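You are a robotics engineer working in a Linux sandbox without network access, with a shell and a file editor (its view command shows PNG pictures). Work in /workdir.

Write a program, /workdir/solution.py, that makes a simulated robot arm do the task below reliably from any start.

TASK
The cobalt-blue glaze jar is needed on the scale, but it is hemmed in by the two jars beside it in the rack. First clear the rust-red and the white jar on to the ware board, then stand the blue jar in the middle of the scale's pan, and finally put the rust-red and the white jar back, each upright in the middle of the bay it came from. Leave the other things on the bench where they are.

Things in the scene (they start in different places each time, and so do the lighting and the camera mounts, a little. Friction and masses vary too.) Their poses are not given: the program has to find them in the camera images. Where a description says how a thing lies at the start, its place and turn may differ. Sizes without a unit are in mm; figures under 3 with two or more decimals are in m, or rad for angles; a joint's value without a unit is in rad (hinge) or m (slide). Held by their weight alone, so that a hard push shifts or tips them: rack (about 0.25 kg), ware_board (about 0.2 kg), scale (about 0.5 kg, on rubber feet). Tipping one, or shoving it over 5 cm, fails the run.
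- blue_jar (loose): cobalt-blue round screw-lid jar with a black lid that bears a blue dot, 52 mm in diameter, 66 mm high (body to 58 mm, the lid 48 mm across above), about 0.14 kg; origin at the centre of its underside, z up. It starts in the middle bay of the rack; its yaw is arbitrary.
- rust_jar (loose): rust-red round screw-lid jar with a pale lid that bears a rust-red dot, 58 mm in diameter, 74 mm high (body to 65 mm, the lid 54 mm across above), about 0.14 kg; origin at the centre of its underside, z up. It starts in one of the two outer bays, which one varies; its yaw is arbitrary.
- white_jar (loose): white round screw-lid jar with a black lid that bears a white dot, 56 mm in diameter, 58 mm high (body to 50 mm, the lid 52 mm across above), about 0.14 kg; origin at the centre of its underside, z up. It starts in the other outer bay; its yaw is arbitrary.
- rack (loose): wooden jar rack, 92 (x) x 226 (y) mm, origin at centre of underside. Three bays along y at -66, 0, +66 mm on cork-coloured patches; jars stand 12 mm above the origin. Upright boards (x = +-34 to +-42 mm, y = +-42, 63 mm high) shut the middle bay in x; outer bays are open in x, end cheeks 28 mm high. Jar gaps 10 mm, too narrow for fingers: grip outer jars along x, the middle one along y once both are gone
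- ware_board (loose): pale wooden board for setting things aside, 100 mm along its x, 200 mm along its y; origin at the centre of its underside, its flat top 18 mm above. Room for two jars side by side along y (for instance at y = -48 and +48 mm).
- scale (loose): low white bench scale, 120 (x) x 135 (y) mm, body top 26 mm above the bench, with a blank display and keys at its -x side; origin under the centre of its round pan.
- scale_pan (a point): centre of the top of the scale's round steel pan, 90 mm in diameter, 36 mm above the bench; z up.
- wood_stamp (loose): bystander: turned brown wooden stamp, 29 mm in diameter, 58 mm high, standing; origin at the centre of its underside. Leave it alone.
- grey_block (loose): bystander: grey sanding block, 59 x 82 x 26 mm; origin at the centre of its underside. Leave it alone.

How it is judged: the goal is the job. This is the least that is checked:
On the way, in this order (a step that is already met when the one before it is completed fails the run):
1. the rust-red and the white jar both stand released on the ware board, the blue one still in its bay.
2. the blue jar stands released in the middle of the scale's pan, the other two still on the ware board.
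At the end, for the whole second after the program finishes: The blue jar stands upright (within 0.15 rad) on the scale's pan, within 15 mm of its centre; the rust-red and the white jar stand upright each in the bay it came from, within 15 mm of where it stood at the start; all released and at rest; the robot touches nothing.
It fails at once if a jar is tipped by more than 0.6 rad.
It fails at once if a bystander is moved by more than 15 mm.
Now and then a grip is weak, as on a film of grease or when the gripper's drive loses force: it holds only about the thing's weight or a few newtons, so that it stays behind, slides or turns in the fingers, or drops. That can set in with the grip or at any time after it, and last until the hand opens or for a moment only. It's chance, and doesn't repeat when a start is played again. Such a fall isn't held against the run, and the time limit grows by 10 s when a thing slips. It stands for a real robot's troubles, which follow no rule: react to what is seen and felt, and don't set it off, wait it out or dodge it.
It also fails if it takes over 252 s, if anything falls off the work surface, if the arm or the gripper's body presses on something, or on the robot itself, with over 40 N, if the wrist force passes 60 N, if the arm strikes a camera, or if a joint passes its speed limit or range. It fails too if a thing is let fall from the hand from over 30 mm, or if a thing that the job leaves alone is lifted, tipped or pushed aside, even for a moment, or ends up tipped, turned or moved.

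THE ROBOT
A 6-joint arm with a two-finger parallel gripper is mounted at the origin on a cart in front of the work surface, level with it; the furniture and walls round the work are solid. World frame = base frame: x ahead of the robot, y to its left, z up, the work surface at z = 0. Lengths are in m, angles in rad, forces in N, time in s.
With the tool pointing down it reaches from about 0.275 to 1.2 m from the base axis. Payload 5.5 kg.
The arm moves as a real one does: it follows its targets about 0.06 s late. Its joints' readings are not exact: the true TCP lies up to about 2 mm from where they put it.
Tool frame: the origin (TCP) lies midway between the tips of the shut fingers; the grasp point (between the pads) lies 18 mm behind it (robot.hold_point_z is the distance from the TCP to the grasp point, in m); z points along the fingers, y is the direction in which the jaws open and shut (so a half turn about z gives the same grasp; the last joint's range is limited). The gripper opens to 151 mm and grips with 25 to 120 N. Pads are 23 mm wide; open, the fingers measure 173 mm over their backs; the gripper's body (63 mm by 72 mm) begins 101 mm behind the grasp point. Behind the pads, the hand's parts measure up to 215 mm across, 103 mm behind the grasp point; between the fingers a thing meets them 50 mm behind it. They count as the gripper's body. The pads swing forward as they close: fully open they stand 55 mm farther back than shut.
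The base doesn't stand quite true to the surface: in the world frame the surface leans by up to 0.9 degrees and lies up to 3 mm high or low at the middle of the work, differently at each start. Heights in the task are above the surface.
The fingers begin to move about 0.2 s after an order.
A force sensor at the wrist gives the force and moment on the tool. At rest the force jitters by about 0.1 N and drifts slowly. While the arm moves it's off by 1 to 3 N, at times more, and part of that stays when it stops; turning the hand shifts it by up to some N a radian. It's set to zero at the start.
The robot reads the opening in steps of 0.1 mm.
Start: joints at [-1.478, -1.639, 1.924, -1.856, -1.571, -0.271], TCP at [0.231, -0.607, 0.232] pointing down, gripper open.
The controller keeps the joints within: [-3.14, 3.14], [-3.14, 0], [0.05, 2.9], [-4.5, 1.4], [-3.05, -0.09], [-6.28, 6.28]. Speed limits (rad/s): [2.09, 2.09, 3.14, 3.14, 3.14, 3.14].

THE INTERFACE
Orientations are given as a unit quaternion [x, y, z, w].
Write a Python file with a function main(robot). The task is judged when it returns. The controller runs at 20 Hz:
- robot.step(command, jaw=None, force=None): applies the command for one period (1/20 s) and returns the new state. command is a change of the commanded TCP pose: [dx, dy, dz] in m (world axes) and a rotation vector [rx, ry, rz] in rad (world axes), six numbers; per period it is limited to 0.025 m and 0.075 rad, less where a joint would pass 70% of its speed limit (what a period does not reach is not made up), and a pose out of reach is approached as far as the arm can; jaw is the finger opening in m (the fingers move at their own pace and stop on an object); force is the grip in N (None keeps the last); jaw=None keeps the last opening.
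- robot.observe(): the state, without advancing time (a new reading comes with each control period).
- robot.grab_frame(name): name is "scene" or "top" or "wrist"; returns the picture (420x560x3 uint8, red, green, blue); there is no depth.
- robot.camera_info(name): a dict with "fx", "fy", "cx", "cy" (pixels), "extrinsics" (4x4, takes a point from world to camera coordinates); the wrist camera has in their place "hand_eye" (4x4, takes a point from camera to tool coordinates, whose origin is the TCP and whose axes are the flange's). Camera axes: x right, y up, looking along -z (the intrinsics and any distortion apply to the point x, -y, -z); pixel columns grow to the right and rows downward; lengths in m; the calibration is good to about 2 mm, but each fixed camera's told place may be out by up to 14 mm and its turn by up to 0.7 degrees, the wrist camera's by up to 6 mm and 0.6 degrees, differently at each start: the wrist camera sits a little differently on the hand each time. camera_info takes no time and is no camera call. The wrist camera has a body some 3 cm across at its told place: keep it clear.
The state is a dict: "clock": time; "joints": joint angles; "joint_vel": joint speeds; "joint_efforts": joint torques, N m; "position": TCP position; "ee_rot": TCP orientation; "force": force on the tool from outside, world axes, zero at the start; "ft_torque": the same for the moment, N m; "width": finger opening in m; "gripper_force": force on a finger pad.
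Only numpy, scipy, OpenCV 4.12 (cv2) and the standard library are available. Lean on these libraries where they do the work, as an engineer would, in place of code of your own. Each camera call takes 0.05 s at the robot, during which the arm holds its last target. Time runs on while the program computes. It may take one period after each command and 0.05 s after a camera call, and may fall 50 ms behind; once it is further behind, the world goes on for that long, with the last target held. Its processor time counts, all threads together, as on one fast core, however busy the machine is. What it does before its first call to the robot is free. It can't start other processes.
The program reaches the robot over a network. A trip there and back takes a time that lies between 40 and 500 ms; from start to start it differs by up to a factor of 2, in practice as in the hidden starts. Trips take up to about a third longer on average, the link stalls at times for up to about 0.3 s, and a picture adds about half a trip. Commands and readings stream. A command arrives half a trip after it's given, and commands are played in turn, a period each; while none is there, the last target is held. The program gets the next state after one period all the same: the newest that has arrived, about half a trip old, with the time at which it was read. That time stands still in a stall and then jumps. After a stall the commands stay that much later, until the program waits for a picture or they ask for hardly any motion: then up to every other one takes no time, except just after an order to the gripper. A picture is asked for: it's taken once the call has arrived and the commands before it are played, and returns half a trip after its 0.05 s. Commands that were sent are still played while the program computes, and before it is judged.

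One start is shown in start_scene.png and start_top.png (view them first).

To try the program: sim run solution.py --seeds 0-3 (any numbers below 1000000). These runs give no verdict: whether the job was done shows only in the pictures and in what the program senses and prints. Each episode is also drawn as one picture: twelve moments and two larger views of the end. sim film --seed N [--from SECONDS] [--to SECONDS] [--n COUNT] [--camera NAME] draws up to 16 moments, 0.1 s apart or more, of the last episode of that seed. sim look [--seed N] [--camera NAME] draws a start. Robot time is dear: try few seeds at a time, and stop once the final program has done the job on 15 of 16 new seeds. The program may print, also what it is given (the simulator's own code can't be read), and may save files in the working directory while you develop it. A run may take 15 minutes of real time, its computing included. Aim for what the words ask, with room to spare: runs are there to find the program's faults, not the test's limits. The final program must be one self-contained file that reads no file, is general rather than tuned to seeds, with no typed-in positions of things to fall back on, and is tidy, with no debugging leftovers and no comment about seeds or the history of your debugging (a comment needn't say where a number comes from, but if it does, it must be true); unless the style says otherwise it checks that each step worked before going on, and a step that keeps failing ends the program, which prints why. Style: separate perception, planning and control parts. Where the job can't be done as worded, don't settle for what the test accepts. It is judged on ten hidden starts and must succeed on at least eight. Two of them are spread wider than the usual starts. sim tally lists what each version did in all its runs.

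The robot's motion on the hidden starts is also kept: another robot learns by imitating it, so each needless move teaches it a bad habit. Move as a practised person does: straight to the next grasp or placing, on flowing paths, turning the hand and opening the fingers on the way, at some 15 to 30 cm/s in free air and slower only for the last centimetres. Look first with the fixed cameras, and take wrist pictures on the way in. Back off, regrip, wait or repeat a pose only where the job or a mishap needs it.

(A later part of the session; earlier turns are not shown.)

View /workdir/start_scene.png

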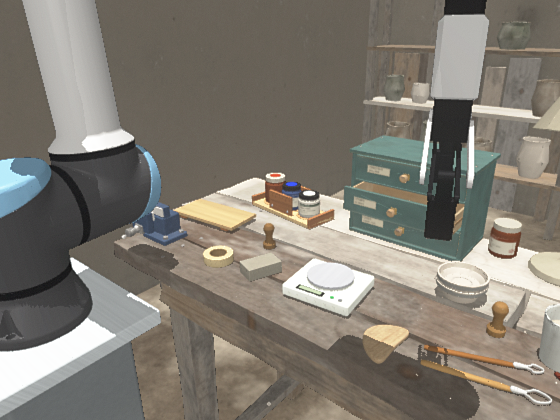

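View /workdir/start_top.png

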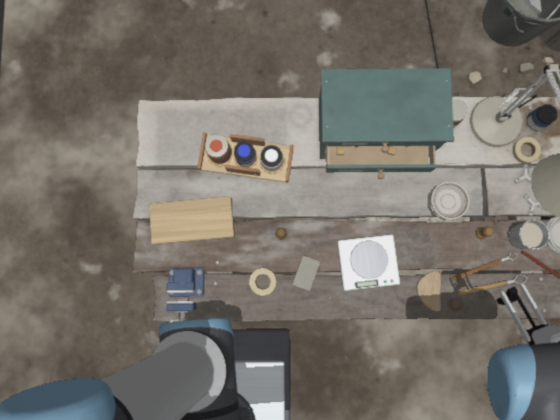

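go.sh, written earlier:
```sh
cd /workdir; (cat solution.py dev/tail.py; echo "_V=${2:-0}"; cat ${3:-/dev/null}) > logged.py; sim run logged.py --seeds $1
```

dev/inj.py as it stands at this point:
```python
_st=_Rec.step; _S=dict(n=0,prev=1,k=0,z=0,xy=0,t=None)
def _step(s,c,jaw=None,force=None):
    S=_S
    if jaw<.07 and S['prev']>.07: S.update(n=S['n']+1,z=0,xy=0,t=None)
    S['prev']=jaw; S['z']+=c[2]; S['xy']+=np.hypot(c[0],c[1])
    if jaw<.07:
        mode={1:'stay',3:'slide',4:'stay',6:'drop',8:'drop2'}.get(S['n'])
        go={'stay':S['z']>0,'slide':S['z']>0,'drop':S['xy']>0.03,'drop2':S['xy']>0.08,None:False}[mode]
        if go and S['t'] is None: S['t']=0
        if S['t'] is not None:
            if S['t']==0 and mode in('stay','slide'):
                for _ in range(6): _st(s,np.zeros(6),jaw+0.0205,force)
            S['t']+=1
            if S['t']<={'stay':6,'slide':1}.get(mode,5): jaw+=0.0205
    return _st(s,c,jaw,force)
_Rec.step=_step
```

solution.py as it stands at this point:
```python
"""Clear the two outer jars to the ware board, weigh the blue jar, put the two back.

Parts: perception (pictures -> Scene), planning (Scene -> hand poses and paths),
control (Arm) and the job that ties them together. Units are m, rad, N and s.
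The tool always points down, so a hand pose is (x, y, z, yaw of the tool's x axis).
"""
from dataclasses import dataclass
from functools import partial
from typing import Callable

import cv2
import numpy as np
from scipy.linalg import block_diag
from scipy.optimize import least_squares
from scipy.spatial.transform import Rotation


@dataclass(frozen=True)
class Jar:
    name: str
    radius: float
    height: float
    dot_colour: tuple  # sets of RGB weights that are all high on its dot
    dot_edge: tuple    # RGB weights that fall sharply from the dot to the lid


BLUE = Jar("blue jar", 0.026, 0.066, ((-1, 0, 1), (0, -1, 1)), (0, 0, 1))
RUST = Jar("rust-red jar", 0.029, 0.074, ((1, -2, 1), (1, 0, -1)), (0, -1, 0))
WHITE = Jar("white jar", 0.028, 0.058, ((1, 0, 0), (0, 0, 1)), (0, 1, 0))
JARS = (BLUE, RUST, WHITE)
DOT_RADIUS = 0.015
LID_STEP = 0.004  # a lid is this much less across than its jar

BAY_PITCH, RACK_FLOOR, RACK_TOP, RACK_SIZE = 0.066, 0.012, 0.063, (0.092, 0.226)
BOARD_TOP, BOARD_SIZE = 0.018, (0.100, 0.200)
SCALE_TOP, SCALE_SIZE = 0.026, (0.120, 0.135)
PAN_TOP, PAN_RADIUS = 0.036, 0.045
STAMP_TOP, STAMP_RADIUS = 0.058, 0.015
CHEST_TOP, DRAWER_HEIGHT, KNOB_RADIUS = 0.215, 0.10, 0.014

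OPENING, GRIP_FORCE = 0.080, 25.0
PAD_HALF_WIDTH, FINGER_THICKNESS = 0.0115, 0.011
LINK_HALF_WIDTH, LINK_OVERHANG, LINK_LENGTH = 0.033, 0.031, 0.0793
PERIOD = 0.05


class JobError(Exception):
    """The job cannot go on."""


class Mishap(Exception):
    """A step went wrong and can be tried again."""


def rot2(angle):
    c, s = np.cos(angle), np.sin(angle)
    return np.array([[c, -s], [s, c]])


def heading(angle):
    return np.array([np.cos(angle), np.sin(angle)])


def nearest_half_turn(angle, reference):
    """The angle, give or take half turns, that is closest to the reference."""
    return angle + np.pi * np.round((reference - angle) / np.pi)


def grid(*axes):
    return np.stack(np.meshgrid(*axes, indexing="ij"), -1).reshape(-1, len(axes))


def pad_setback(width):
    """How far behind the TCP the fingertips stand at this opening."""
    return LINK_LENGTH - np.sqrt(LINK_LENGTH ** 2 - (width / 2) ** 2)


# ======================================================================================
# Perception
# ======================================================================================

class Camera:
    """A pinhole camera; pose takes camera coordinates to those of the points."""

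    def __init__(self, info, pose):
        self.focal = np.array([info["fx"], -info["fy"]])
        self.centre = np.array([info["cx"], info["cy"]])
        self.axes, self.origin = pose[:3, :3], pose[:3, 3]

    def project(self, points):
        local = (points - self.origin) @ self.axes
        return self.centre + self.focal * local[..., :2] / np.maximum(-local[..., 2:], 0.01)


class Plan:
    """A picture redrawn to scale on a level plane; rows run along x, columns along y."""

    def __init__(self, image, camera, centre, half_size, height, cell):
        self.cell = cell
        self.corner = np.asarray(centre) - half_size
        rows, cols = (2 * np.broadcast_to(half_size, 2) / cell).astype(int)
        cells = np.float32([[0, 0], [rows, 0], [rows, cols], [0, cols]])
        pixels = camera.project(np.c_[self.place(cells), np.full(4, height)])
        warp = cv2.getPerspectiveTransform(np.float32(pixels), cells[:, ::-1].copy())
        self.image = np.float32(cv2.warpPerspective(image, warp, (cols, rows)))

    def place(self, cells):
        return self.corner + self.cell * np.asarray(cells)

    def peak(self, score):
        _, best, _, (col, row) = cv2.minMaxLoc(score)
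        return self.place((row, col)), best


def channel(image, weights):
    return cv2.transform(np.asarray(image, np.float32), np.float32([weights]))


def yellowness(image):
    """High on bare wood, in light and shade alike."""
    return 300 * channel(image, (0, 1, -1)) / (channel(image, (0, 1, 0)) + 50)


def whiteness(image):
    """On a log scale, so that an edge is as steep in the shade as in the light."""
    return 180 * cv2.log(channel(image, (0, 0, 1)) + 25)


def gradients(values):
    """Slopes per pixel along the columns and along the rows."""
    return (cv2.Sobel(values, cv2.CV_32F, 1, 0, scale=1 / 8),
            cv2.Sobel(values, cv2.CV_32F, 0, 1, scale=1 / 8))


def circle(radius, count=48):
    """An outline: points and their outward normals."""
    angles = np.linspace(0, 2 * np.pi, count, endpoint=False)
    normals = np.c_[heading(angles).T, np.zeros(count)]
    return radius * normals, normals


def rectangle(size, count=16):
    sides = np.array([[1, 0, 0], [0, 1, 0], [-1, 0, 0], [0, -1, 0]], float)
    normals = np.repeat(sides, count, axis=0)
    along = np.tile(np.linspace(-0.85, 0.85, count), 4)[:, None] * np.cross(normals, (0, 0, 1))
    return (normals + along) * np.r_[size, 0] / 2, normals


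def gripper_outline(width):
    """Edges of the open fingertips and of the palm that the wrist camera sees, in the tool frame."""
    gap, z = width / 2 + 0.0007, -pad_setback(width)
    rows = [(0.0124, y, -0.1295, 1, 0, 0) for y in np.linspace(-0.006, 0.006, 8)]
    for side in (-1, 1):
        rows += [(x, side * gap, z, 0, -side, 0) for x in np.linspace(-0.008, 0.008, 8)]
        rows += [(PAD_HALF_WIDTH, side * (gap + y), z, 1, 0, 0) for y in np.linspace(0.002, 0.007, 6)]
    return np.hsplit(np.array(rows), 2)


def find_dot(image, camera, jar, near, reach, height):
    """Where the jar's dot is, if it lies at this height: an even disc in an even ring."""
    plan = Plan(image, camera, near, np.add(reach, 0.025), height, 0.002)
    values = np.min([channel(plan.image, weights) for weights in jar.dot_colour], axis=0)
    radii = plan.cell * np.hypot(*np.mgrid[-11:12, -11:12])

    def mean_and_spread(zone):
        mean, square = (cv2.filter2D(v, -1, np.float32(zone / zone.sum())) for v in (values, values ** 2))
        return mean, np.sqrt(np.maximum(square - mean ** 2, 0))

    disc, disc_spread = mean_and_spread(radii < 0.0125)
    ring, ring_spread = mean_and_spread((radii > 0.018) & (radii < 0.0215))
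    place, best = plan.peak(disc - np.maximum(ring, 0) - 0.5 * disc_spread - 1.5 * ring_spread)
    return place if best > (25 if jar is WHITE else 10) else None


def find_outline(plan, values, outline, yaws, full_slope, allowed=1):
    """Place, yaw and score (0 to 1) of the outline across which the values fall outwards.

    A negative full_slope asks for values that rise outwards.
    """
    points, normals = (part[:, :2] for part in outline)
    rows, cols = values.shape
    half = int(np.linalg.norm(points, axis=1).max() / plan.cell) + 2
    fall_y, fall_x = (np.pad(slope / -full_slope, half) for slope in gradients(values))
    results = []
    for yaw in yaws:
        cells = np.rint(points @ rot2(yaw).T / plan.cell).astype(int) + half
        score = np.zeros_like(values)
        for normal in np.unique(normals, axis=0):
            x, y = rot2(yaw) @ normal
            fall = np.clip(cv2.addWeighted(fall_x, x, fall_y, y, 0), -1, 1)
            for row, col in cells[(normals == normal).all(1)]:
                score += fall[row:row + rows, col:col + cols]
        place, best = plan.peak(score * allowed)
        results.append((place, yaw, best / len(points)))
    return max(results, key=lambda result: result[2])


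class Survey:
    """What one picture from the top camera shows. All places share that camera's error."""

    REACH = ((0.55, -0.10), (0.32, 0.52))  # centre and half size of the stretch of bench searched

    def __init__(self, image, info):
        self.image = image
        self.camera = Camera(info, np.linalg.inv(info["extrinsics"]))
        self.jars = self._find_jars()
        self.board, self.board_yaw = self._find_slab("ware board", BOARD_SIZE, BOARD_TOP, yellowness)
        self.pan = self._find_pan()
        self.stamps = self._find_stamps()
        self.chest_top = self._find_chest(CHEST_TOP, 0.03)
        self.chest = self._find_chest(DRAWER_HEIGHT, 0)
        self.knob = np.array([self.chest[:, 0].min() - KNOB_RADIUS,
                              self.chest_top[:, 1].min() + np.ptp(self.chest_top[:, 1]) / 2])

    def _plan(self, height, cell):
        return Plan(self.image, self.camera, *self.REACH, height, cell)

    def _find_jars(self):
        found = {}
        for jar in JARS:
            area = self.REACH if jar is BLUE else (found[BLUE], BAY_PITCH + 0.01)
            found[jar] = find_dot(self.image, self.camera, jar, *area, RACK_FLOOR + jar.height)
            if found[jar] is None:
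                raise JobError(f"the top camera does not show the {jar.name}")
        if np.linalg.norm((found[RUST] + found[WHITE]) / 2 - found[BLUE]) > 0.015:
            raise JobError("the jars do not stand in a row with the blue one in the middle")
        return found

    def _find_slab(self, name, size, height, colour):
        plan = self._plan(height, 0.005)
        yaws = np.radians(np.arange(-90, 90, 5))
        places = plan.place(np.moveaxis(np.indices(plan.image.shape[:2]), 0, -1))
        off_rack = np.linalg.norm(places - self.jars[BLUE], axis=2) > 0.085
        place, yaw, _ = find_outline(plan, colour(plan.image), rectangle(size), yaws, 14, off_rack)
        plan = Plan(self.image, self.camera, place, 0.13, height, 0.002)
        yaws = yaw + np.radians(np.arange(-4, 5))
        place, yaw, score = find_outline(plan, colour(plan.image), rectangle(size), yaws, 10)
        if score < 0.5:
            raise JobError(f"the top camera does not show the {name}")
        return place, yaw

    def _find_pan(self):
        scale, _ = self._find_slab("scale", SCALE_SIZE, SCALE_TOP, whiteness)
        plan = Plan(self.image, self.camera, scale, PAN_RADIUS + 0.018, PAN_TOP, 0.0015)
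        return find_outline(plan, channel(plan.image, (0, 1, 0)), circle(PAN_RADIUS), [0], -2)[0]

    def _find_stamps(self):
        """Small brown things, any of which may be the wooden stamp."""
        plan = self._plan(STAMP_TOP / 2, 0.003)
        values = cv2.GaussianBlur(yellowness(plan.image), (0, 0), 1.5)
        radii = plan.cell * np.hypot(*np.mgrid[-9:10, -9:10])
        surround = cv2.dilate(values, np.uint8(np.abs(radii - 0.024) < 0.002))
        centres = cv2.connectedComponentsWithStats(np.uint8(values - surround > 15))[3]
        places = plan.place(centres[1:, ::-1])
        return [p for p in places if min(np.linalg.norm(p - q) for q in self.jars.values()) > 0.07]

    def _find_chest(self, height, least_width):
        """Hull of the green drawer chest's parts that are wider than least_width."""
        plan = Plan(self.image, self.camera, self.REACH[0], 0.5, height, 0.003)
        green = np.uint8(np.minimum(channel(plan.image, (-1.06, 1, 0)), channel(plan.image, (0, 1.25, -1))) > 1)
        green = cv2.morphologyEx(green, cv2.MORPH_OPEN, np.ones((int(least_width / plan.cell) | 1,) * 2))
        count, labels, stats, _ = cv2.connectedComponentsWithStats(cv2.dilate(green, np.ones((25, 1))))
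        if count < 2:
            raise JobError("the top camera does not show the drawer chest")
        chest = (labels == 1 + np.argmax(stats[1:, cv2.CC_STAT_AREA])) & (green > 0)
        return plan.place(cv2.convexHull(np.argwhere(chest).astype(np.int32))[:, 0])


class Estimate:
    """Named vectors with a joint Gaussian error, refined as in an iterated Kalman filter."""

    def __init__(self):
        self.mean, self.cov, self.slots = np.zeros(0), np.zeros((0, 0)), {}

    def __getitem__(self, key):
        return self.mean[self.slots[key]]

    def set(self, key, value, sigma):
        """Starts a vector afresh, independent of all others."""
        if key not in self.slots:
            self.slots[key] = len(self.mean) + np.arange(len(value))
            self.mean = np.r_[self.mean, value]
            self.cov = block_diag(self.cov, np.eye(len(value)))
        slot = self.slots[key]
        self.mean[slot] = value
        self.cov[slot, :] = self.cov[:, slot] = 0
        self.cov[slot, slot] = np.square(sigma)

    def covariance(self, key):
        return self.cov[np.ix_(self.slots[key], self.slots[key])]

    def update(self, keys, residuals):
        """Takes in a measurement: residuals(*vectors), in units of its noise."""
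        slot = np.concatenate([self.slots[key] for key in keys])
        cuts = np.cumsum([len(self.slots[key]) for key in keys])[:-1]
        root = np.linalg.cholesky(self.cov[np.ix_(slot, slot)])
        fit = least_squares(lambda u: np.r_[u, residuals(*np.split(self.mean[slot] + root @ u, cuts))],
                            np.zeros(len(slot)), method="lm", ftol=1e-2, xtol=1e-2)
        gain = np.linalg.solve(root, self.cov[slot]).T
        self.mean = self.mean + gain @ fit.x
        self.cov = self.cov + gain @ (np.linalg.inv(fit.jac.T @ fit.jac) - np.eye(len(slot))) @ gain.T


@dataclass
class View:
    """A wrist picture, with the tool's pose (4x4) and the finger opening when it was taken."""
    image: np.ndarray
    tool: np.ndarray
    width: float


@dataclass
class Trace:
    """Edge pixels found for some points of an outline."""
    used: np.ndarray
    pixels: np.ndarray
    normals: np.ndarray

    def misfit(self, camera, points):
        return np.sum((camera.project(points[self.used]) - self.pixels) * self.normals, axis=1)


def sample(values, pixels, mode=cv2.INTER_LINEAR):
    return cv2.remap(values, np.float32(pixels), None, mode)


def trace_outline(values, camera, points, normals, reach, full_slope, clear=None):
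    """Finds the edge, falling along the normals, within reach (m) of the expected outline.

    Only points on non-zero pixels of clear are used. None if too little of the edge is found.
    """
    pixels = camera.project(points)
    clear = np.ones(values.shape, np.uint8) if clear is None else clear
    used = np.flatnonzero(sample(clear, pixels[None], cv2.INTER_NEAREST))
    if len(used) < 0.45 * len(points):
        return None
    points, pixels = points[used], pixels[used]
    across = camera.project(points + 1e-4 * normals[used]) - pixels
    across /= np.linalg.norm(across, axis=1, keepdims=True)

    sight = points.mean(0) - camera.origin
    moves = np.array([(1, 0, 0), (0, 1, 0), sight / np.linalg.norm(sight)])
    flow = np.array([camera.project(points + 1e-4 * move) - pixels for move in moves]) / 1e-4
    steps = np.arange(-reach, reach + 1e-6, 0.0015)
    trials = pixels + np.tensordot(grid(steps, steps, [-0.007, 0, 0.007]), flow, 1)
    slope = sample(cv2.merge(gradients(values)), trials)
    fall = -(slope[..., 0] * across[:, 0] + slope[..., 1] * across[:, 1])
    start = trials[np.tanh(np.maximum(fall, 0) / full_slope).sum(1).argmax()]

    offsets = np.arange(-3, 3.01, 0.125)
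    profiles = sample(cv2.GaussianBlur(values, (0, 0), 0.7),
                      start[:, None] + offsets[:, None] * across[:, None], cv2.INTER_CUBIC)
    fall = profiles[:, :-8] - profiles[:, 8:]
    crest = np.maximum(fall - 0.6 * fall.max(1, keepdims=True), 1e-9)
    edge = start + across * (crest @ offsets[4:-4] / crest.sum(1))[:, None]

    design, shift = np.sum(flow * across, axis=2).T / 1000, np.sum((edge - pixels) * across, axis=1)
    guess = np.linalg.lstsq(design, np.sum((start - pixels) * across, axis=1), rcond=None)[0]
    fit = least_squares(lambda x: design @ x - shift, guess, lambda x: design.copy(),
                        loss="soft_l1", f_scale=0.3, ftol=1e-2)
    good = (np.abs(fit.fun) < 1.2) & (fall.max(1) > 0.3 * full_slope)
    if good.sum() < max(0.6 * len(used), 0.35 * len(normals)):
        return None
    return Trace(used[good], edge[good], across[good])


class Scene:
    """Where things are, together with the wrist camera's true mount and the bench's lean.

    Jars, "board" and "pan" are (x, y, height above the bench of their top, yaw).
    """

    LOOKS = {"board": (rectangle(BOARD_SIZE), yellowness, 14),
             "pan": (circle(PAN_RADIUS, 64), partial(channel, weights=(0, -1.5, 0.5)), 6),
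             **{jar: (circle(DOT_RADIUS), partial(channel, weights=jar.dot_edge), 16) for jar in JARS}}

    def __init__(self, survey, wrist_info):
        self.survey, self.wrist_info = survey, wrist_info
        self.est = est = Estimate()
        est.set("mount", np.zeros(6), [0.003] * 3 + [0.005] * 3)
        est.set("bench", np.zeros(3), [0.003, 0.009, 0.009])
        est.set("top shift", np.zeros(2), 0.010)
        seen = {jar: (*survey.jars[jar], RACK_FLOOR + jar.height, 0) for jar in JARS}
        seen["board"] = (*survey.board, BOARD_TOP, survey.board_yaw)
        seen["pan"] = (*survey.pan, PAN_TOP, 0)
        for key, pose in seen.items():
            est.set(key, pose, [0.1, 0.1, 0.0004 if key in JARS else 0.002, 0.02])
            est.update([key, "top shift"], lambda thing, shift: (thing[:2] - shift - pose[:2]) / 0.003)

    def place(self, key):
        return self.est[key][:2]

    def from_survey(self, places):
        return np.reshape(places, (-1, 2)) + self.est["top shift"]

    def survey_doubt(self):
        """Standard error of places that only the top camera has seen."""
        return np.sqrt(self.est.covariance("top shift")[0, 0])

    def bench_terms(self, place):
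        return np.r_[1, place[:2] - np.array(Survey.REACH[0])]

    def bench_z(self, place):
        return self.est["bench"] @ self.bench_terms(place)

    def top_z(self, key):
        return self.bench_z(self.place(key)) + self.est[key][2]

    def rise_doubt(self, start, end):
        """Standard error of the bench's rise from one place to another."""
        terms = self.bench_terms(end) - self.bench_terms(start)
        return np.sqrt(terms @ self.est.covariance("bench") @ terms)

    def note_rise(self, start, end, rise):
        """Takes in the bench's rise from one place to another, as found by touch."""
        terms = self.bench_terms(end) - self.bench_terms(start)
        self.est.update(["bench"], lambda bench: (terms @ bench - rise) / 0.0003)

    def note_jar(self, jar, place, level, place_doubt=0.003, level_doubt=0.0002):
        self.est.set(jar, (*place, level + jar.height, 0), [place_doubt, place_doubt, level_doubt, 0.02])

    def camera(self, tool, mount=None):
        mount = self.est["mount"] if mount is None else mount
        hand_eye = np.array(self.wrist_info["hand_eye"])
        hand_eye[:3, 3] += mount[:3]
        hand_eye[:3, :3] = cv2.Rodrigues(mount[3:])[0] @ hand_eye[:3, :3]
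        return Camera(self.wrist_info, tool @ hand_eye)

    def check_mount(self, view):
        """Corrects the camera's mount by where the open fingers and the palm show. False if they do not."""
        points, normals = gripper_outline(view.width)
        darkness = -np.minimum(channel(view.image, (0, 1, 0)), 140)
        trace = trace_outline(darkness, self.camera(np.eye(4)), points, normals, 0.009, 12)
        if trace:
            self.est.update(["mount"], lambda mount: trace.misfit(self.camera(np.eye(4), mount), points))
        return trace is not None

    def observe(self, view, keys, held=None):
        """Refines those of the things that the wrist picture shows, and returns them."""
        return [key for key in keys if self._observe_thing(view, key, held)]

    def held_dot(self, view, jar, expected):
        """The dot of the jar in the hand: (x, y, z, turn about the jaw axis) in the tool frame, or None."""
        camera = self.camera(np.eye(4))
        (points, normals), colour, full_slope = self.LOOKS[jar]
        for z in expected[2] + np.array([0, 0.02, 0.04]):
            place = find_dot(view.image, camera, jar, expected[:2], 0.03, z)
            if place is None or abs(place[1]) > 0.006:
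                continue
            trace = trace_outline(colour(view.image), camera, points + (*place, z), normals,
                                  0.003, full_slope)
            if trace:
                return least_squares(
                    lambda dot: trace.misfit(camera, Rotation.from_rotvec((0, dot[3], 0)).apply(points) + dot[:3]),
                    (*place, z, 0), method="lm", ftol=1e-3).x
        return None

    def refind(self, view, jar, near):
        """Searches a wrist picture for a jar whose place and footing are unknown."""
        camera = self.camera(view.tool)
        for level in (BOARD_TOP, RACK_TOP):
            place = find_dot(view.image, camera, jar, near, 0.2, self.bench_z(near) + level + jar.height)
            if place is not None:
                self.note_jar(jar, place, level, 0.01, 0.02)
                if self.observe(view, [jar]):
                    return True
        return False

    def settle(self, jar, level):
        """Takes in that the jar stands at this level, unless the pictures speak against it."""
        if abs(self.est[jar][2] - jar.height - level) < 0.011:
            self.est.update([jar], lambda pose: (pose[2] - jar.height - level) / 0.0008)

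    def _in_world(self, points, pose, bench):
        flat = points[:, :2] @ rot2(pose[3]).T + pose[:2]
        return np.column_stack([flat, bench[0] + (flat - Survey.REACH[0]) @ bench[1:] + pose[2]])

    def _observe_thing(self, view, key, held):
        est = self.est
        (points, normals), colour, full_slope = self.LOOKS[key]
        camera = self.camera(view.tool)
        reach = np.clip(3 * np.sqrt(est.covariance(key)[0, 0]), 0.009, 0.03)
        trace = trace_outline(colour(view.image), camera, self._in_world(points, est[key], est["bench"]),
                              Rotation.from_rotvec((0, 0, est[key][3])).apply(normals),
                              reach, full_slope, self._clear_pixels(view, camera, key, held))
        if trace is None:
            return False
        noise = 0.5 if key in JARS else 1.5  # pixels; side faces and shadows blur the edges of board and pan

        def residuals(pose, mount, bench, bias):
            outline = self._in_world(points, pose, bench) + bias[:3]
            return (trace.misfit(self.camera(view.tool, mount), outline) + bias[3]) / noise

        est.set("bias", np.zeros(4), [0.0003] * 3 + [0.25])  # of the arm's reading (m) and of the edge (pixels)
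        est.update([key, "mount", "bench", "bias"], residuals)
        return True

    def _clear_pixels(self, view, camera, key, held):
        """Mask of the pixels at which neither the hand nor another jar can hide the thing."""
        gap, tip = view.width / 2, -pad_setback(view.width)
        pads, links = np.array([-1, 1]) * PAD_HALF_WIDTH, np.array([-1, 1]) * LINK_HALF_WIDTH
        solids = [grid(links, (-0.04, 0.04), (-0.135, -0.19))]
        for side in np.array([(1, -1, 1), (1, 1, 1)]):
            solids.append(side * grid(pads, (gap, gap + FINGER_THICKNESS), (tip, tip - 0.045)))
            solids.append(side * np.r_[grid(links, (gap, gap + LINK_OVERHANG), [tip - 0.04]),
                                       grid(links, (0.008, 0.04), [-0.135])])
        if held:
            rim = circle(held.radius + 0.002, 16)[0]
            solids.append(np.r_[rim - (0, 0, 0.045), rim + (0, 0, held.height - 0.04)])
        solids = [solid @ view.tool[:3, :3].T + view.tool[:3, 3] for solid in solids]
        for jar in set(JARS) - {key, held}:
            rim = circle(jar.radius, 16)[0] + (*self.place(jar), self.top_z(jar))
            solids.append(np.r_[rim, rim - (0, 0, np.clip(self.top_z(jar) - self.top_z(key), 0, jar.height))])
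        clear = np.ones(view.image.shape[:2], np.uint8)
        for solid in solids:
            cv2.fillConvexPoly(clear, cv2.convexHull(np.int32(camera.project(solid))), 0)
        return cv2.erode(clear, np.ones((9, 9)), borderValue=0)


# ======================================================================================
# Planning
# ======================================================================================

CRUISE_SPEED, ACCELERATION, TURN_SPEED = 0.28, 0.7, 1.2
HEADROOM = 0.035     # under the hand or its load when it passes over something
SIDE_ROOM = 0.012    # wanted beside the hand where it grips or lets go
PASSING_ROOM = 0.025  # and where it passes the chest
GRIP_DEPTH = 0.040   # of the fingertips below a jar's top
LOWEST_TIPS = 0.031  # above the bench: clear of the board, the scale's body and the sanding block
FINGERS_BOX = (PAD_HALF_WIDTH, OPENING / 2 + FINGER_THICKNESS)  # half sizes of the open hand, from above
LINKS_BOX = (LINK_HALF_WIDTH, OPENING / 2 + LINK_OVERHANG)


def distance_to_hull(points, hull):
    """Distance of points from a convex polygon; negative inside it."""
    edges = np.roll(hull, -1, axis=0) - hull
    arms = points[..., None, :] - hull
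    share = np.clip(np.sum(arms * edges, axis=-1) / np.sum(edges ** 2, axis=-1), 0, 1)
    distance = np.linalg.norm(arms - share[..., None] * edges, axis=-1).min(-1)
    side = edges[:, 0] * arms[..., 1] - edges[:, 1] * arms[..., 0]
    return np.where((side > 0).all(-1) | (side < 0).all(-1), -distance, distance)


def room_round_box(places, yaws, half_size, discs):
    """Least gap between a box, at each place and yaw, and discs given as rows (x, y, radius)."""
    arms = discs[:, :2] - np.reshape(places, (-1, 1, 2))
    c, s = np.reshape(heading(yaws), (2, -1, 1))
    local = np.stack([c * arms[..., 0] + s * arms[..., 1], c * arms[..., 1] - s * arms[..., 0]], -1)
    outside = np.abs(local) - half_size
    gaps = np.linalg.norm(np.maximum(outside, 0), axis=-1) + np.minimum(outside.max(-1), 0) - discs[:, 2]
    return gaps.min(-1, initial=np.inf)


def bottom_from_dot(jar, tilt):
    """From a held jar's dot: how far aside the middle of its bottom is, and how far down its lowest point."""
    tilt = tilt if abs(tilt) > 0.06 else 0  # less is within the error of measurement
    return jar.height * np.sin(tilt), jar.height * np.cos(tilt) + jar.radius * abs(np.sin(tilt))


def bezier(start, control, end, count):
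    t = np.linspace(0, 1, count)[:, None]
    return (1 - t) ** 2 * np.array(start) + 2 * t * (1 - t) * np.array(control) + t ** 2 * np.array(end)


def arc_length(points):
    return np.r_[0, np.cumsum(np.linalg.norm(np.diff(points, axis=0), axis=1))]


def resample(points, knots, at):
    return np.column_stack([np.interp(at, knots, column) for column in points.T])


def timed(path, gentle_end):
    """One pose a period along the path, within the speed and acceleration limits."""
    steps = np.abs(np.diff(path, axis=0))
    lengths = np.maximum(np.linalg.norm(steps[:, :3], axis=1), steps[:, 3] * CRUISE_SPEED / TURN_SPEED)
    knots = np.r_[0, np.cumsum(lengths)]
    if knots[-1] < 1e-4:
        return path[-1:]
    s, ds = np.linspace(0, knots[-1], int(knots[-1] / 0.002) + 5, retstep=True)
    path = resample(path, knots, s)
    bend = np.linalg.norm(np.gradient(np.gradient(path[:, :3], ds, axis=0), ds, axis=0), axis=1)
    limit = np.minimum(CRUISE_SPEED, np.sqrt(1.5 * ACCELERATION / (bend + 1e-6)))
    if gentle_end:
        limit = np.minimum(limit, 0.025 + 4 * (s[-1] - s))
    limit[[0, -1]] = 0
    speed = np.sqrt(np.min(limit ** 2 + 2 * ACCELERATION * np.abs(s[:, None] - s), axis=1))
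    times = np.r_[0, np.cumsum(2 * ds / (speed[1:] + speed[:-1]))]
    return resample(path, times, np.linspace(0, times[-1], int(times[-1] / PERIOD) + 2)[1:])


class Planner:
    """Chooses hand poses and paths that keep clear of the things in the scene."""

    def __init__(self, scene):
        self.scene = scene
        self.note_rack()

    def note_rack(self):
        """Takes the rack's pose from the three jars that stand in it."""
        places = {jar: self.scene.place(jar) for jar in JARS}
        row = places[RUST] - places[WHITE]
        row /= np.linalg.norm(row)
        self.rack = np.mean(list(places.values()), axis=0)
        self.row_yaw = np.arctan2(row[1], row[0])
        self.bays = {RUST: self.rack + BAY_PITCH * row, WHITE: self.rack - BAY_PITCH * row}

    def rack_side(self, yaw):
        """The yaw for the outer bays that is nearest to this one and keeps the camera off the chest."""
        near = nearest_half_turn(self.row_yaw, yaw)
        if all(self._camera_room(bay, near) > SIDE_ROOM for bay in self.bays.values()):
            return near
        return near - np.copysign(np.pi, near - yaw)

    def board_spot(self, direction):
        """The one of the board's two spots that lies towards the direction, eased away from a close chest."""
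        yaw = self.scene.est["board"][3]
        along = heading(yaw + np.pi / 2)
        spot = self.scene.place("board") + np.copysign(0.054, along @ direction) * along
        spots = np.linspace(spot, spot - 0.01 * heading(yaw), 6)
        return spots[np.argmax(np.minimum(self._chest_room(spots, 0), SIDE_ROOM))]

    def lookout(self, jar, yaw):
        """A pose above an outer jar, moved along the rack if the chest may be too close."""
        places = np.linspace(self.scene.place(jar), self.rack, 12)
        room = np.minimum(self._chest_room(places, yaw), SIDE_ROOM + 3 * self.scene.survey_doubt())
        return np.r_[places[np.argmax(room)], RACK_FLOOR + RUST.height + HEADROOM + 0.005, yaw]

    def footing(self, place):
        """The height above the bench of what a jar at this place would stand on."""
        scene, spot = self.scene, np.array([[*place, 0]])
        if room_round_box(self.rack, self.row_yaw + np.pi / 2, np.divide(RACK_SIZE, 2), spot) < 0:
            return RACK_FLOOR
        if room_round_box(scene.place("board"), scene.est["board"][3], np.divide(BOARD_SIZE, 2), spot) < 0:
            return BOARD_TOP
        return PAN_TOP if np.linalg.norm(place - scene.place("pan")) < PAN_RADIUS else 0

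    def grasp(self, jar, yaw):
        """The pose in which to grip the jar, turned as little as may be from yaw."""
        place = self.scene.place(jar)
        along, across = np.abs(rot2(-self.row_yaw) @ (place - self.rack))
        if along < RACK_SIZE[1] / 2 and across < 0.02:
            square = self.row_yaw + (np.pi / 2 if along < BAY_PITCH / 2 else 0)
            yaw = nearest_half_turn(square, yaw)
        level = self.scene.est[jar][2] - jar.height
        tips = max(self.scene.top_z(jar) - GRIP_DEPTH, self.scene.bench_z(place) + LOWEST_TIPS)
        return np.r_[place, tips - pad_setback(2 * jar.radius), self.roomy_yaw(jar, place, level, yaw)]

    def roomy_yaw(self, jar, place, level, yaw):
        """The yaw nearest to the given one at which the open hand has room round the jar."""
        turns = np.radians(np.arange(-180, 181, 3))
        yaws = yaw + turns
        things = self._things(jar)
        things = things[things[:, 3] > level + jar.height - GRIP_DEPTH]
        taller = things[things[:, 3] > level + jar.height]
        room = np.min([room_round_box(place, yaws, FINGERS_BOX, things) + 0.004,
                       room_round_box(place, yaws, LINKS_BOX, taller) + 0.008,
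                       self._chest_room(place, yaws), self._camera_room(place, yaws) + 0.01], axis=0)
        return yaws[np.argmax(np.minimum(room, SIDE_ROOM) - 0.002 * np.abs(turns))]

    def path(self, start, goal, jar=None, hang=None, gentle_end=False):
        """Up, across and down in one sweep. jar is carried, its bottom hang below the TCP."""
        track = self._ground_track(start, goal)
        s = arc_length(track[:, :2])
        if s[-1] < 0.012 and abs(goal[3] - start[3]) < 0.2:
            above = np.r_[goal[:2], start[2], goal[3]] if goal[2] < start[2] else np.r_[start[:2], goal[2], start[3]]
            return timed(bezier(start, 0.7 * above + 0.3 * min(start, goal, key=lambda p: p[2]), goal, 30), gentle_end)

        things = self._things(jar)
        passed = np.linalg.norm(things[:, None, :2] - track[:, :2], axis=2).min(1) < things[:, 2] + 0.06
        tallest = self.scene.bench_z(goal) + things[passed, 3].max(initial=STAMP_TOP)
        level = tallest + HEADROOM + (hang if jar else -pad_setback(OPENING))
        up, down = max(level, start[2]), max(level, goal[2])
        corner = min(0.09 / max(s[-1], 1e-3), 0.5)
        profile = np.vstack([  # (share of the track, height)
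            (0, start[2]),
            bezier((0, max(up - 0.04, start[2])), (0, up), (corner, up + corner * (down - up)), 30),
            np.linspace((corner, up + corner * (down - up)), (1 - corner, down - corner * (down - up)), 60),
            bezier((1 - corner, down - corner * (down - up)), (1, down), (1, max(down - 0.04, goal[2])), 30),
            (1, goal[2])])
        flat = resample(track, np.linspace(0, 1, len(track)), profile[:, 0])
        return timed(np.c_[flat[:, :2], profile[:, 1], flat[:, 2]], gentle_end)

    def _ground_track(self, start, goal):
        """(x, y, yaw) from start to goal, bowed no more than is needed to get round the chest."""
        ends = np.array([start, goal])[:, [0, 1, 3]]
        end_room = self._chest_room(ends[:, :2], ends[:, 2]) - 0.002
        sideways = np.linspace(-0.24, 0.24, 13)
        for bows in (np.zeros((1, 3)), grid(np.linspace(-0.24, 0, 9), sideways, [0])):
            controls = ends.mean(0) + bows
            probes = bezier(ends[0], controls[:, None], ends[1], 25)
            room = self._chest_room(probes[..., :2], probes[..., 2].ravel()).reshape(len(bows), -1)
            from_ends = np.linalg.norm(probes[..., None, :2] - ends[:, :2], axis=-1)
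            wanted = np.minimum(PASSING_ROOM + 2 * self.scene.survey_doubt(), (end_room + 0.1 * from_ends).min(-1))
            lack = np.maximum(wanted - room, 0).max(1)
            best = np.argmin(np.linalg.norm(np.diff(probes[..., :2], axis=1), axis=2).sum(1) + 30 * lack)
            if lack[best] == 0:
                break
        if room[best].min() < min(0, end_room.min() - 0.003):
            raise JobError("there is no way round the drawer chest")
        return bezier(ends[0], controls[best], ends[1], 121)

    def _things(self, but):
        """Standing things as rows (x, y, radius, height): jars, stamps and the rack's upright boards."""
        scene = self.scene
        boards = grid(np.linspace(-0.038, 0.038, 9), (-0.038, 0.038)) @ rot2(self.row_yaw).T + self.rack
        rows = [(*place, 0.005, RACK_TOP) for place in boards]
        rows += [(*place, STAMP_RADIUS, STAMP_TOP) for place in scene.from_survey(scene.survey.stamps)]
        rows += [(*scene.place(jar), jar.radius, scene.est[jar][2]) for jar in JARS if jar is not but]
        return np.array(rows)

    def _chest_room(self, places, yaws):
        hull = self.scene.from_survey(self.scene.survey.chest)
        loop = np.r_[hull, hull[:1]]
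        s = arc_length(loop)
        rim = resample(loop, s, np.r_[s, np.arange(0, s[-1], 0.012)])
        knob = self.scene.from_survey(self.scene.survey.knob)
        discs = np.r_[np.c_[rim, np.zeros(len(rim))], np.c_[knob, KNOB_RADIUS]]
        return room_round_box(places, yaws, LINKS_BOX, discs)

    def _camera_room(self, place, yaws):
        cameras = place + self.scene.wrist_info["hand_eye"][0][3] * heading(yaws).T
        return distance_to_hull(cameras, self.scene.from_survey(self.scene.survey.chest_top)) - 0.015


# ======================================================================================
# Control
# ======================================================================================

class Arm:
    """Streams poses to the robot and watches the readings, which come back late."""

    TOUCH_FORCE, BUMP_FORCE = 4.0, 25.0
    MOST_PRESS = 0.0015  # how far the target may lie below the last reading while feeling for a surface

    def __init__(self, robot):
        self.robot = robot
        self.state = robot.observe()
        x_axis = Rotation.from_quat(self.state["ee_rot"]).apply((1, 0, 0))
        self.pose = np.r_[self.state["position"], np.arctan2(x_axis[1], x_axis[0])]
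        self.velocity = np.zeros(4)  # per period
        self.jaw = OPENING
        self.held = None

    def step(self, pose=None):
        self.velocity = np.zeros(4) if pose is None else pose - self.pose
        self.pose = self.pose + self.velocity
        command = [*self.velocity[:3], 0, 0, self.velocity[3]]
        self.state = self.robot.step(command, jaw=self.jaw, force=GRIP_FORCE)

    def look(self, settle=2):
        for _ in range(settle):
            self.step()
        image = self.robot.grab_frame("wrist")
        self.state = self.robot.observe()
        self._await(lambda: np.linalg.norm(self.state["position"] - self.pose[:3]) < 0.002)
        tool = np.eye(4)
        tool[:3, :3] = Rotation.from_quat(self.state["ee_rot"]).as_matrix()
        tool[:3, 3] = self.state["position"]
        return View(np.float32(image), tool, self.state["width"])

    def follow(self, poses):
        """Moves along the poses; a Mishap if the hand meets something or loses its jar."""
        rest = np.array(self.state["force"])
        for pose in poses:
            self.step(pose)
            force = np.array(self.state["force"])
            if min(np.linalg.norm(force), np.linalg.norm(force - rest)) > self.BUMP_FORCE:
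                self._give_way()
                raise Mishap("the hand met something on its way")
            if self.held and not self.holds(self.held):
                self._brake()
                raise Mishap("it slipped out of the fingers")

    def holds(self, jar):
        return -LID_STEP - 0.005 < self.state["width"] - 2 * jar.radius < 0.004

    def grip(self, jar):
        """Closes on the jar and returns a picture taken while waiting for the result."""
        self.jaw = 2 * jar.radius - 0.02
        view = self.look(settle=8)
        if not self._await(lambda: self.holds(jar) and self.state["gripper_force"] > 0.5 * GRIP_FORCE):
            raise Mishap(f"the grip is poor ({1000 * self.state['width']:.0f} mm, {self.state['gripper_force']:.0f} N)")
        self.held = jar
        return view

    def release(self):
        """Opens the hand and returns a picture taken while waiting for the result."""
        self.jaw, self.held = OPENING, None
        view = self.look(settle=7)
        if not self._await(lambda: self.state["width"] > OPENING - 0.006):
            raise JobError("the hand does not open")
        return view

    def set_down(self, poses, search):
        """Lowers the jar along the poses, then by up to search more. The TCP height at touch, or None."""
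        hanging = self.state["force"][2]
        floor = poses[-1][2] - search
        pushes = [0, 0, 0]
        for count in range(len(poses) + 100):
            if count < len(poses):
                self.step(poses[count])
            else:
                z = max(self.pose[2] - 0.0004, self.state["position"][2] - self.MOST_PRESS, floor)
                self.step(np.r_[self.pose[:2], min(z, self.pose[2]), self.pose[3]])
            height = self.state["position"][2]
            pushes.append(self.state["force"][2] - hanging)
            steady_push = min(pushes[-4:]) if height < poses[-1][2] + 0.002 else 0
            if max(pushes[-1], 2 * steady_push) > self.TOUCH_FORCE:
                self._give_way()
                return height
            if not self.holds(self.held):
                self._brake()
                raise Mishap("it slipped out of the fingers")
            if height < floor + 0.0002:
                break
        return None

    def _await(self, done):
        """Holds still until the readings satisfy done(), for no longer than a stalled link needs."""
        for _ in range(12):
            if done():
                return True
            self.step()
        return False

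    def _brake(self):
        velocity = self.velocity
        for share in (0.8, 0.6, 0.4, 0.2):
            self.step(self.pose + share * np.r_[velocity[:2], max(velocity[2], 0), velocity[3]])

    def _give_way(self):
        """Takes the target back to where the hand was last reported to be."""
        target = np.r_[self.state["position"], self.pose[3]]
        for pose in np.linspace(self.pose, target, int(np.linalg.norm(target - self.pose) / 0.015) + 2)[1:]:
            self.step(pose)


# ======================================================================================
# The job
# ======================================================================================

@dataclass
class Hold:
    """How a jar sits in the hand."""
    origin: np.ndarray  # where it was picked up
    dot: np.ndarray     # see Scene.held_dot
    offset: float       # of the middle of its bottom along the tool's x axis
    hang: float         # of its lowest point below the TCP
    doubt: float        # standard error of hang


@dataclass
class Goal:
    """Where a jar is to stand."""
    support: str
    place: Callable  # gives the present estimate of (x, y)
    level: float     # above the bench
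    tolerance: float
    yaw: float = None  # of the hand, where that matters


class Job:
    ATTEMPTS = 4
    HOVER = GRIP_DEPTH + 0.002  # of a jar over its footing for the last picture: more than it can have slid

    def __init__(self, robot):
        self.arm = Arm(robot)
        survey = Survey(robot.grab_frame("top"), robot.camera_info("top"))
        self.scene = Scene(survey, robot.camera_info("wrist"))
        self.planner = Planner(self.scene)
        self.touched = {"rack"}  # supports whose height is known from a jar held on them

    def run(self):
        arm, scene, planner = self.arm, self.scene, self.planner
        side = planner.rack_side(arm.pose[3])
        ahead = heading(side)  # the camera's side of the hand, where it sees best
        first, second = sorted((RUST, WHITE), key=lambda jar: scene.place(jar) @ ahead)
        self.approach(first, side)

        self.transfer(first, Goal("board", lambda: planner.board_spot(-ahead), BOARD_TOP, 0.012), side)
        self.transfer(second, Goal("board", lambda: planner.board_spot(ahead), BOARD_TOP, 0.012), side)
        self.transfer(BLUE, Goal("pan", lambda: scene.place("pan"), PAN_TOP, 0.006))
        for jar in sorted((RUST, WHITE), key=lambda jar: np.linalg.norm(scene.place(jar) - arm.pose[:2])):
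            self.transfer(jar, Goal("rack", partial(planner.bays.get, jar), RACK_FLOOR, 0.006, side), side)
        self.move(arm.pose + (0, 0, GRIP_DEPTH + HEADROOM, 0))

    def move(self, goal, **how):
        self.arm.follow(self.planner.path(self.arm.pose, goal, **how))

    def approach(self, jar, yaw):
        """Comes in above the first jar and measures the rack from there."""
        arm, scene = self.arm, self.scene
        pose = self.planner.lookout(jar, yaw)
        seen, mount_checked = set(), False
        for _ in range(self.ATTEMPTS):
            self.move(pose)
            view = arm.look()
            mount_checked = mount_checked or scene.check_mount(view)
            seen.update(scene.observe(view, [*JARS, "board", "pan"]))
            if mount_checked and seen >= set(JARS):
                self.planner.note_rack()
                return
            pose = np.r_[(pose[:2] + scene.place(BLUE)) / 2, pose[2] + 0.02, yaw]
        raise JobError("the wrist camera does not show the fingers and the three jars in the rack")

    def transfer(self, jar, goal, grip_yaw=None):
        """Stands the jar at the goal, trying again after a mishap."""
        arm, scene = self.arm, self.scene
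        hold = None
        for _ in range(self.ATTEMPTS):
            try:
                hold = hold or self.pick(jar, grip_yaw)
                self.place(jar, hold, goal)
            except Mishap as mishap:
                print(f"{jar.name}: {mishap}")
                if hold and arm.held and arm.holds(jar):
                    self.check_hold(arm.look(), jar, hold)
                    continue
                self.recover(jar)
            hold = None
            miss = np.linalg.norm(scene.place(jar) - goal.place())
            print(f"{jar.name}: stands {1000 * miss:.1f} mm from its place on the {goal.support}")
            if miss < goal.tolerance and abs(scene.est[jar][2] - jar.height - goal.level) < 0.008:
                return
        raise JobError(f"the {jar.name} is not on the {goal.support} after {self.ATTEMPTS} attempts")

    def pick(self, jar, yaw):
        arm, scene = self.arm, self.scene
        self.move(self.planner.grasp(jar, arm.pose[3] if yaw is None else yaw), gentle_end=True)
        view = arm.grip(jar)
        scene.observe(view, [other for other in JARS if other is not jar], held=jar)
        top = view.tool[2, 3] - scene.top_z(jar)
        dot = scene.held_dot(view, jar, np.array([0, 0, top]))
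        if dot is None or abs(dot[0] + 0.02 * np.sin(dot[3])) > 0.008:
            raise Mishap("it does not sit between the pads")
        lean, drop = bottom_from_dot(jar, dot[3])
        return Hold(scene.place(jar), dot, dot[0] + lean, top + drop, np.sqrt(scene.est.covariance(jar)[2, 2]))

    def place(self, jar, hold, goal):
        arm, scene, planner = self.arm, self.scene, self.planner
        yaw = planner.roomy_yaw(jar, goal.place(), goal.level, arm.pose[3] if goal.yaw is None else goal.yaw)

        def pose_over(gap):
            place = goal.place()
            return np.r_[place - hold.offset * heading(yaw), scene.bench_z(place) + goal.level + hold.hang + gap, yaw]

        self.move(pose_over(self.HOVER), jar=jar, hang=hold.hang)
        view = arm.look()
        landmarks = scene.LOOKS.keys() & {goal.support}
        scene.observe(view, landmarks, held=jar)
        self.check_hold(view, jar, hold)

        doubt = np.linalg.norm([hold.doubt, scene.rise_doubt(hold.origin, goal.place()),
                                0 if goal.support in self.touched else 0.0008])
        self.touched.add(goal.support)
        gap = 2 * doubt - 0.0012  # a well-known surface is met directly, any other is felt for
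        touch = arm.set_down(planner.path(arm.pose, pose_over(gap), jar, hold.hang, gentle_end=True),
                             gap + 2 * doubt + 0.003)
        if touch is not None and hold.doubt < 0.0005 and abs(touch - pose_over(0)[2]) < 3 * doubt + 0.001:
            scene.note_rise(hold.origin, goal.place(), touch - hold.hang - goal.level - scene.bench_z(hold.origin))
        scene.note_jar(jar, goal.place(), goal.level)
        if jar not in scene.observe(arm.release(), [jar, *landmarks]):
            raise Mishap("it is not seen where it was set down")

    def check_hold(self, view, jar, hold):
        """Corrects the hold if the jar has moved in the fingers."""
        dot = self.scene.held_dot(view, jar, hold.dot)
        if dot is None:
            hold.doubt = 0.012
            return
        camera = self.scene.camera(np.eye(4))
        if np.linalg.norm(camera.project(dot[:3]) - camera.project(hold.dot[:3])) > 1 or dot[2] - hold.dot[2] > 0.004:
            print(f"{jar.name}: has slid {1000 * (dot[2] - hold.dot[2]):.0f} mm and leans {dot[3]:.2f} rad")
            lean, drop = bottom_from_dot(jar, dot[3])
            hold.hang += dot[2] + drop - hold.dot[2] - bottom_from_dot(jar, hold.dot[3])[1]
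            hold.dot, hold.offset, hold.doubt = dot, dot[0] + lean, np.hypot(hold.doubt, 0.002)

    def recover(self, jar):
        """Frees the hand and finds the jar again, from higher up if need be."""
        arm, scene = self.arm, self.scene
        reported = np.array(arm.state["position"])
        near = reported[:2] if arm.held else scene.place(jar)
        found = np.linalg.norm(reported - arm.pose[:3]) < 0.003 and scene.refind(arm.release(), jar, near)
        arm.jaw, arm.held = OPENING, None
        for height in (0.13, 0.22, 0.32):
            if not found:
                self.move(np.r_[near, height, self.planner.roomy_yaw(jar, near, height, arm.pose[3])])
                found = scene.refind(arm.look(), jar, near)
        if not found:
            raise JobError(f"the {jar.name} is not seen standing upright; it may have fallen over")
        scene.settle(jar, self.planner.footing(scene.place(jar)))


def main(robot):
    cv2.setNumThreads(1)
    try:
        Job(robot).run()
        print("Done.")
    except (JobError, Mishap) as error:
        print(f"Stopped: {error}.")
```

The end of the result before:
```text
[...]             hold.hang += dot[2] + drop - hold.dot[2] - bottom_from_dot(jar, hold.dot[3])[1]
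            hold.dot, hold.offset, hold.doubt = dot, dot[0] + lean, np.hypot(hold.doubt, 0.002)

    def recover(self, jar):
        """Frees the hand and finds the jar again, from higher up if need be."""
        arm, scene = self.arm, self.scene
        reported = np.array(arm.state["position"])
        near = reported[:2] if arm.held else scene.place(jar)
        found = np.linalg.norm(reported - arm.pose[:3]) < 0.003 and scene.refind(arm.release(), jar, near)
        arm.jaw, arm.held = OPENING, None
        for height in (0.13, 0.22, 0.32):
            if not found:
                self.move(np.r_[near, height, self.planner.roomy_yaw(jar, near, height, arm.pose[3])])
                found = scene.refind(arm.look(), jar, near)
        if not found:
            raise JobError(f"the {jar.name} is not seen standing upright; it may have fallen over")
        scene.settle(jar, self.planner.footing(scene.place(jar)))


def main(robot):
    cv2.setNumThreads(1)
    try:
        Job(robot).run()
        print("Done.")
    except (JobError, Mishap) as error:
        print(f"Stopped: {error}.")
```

```bash
cd /workdir; python3 - <<'E'
exec(open('dev/ed.py').read())
rep("def find_dot(image, camera, jar, near, reach, height):","def find_dot(image, camera, jar, near, reach, height, strictness=1):")
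rep("best > (25 if jar is WHITE else 10)","best > strictness * jar.dot_contrast")
rep("from the dot to the lid\n","from the dot to the lid\n    dot_contrast: int  # least step in dot_colour from the lid to the dot, in deep shade\n")
rep("(0, -1, 1)), (0, 0, 1))","(0, -1, 1)), (0, 0, 1), 12)")
rep("(1, 0, -1)), (0, -1, 0))","(1, 0, -1)), (0, -1, 0), 10)")
rep("(0, 0, 1)), (0, 1, 0))","(0, 0, 1)), (0, 1, 0), 25)")
rep("            place = find_dot(view.image, camera, jar, near, 0.2, self.bench_z(near) + level + jar.height)","            height = self.bench_z(near) + level + jar.height\n            place = find_dot(view.image, camera, jar, near, 0.2, height, strictness=2)")
rep('        hanging = self.state["force"][2]\n','        hanging, grip = self.state["force"][2], self.state["gripper_force"]\n')
rep("len(poses) + 100","len(poses) + 300")
rep("            if height < floor + 0.0002:",'''            if count < len(poses) and self.state["gripper_force"] < grip - 0.2 * GRIP_FORCE:
                self._give_way()
                raise Mishap("the grip weakened on the way down")
            if height < floor + 0.0002:''')
between("HEADROOM = ","FINGERS_BOX =",'''HEADROOM = 0.035      # under the hand or its load when it passes over something
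SIDE_ROOM = 0.012     # wanted beside the hand where it grips or lets go
PASSING_ROOM = 0.025  # wanted beside the hand where it passes the chest
GRIP_DEPTH = 0.040    # of the fingertips below a jar's top
LOWEST_TIPS = 0.031   # above the bench: clear of the board, the scale's body and the sanding block
''')
between("            above = np.r_[goal[:2]","\n        things = self._things(jar)\n        passed",'''            low, high = sorted((start, goal), key=lambda pose: pose[2])
            over_low = low + (0, 0, 0.7 * (high[2] - low[2]), 0)
            return timed(bezier(start, over_low, goal, 30), gentle_end)
''')
save()
E
python3 dev/replay.py | tail -3
sed -i "s/{1:'stay',3:'slide',4:'stay',6:'drop',8:'drop2'}/{1:'slide',2:'stay',5:'stay',7:'drop'}/; s/'drop':S\['xy'\]>0.03/'drop':S['z']>0.03/" dev/inj.py; sh dev/go.sh 26 0 dev/inj.py
```

```text
[False, False, False]
[False, False, False]
[False, False, False]
seed 26: ran (63.96 s, 0.17 s of it while the program computed)
  peaks (forces smoothed over 0.04 s; joint_speed as a share of its limit): {'wrist_N': 21.66, 'joint_speed': 0.52}
  printed:
    id 64aec
    white jar: has slid 14 mm and leans -0.01 rad
      9.4  11.7 touch-aim -2.7 search 11.5 yaw -75
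    white jar: stands 0.5 mm from its place on the board
    rust-red jar: it slipped out of the fingers
    rust-red jar: stands 212.7 mm from its place on the board
     23.9  26.3 touch-aim -1.9 search 7.3 yaw -75
    rust-red jar: stands 0.9 mm from its place on the board
     33.9  35.7 touch-aim -0.9 search 10.3 yaw 15
    blue jar: stands 0.9 mm from its place on the pan
    rust-red jar: it slipped out of the fingers
    rust-red jar: stands 212.5 mm from its place on the rack
     50.1  51.9 touch-aim -0.6 search 6.5 yaw -76
    rust-red jar: stands 0.7 mm from its place on the rack
    white jar: it slipped out of the fingers
    Stopped: the white jar is not seen standing upright; it may have fallen over.
seed 26 drawn, picture: /workdir/pics/film_22_26.png
1 run
```

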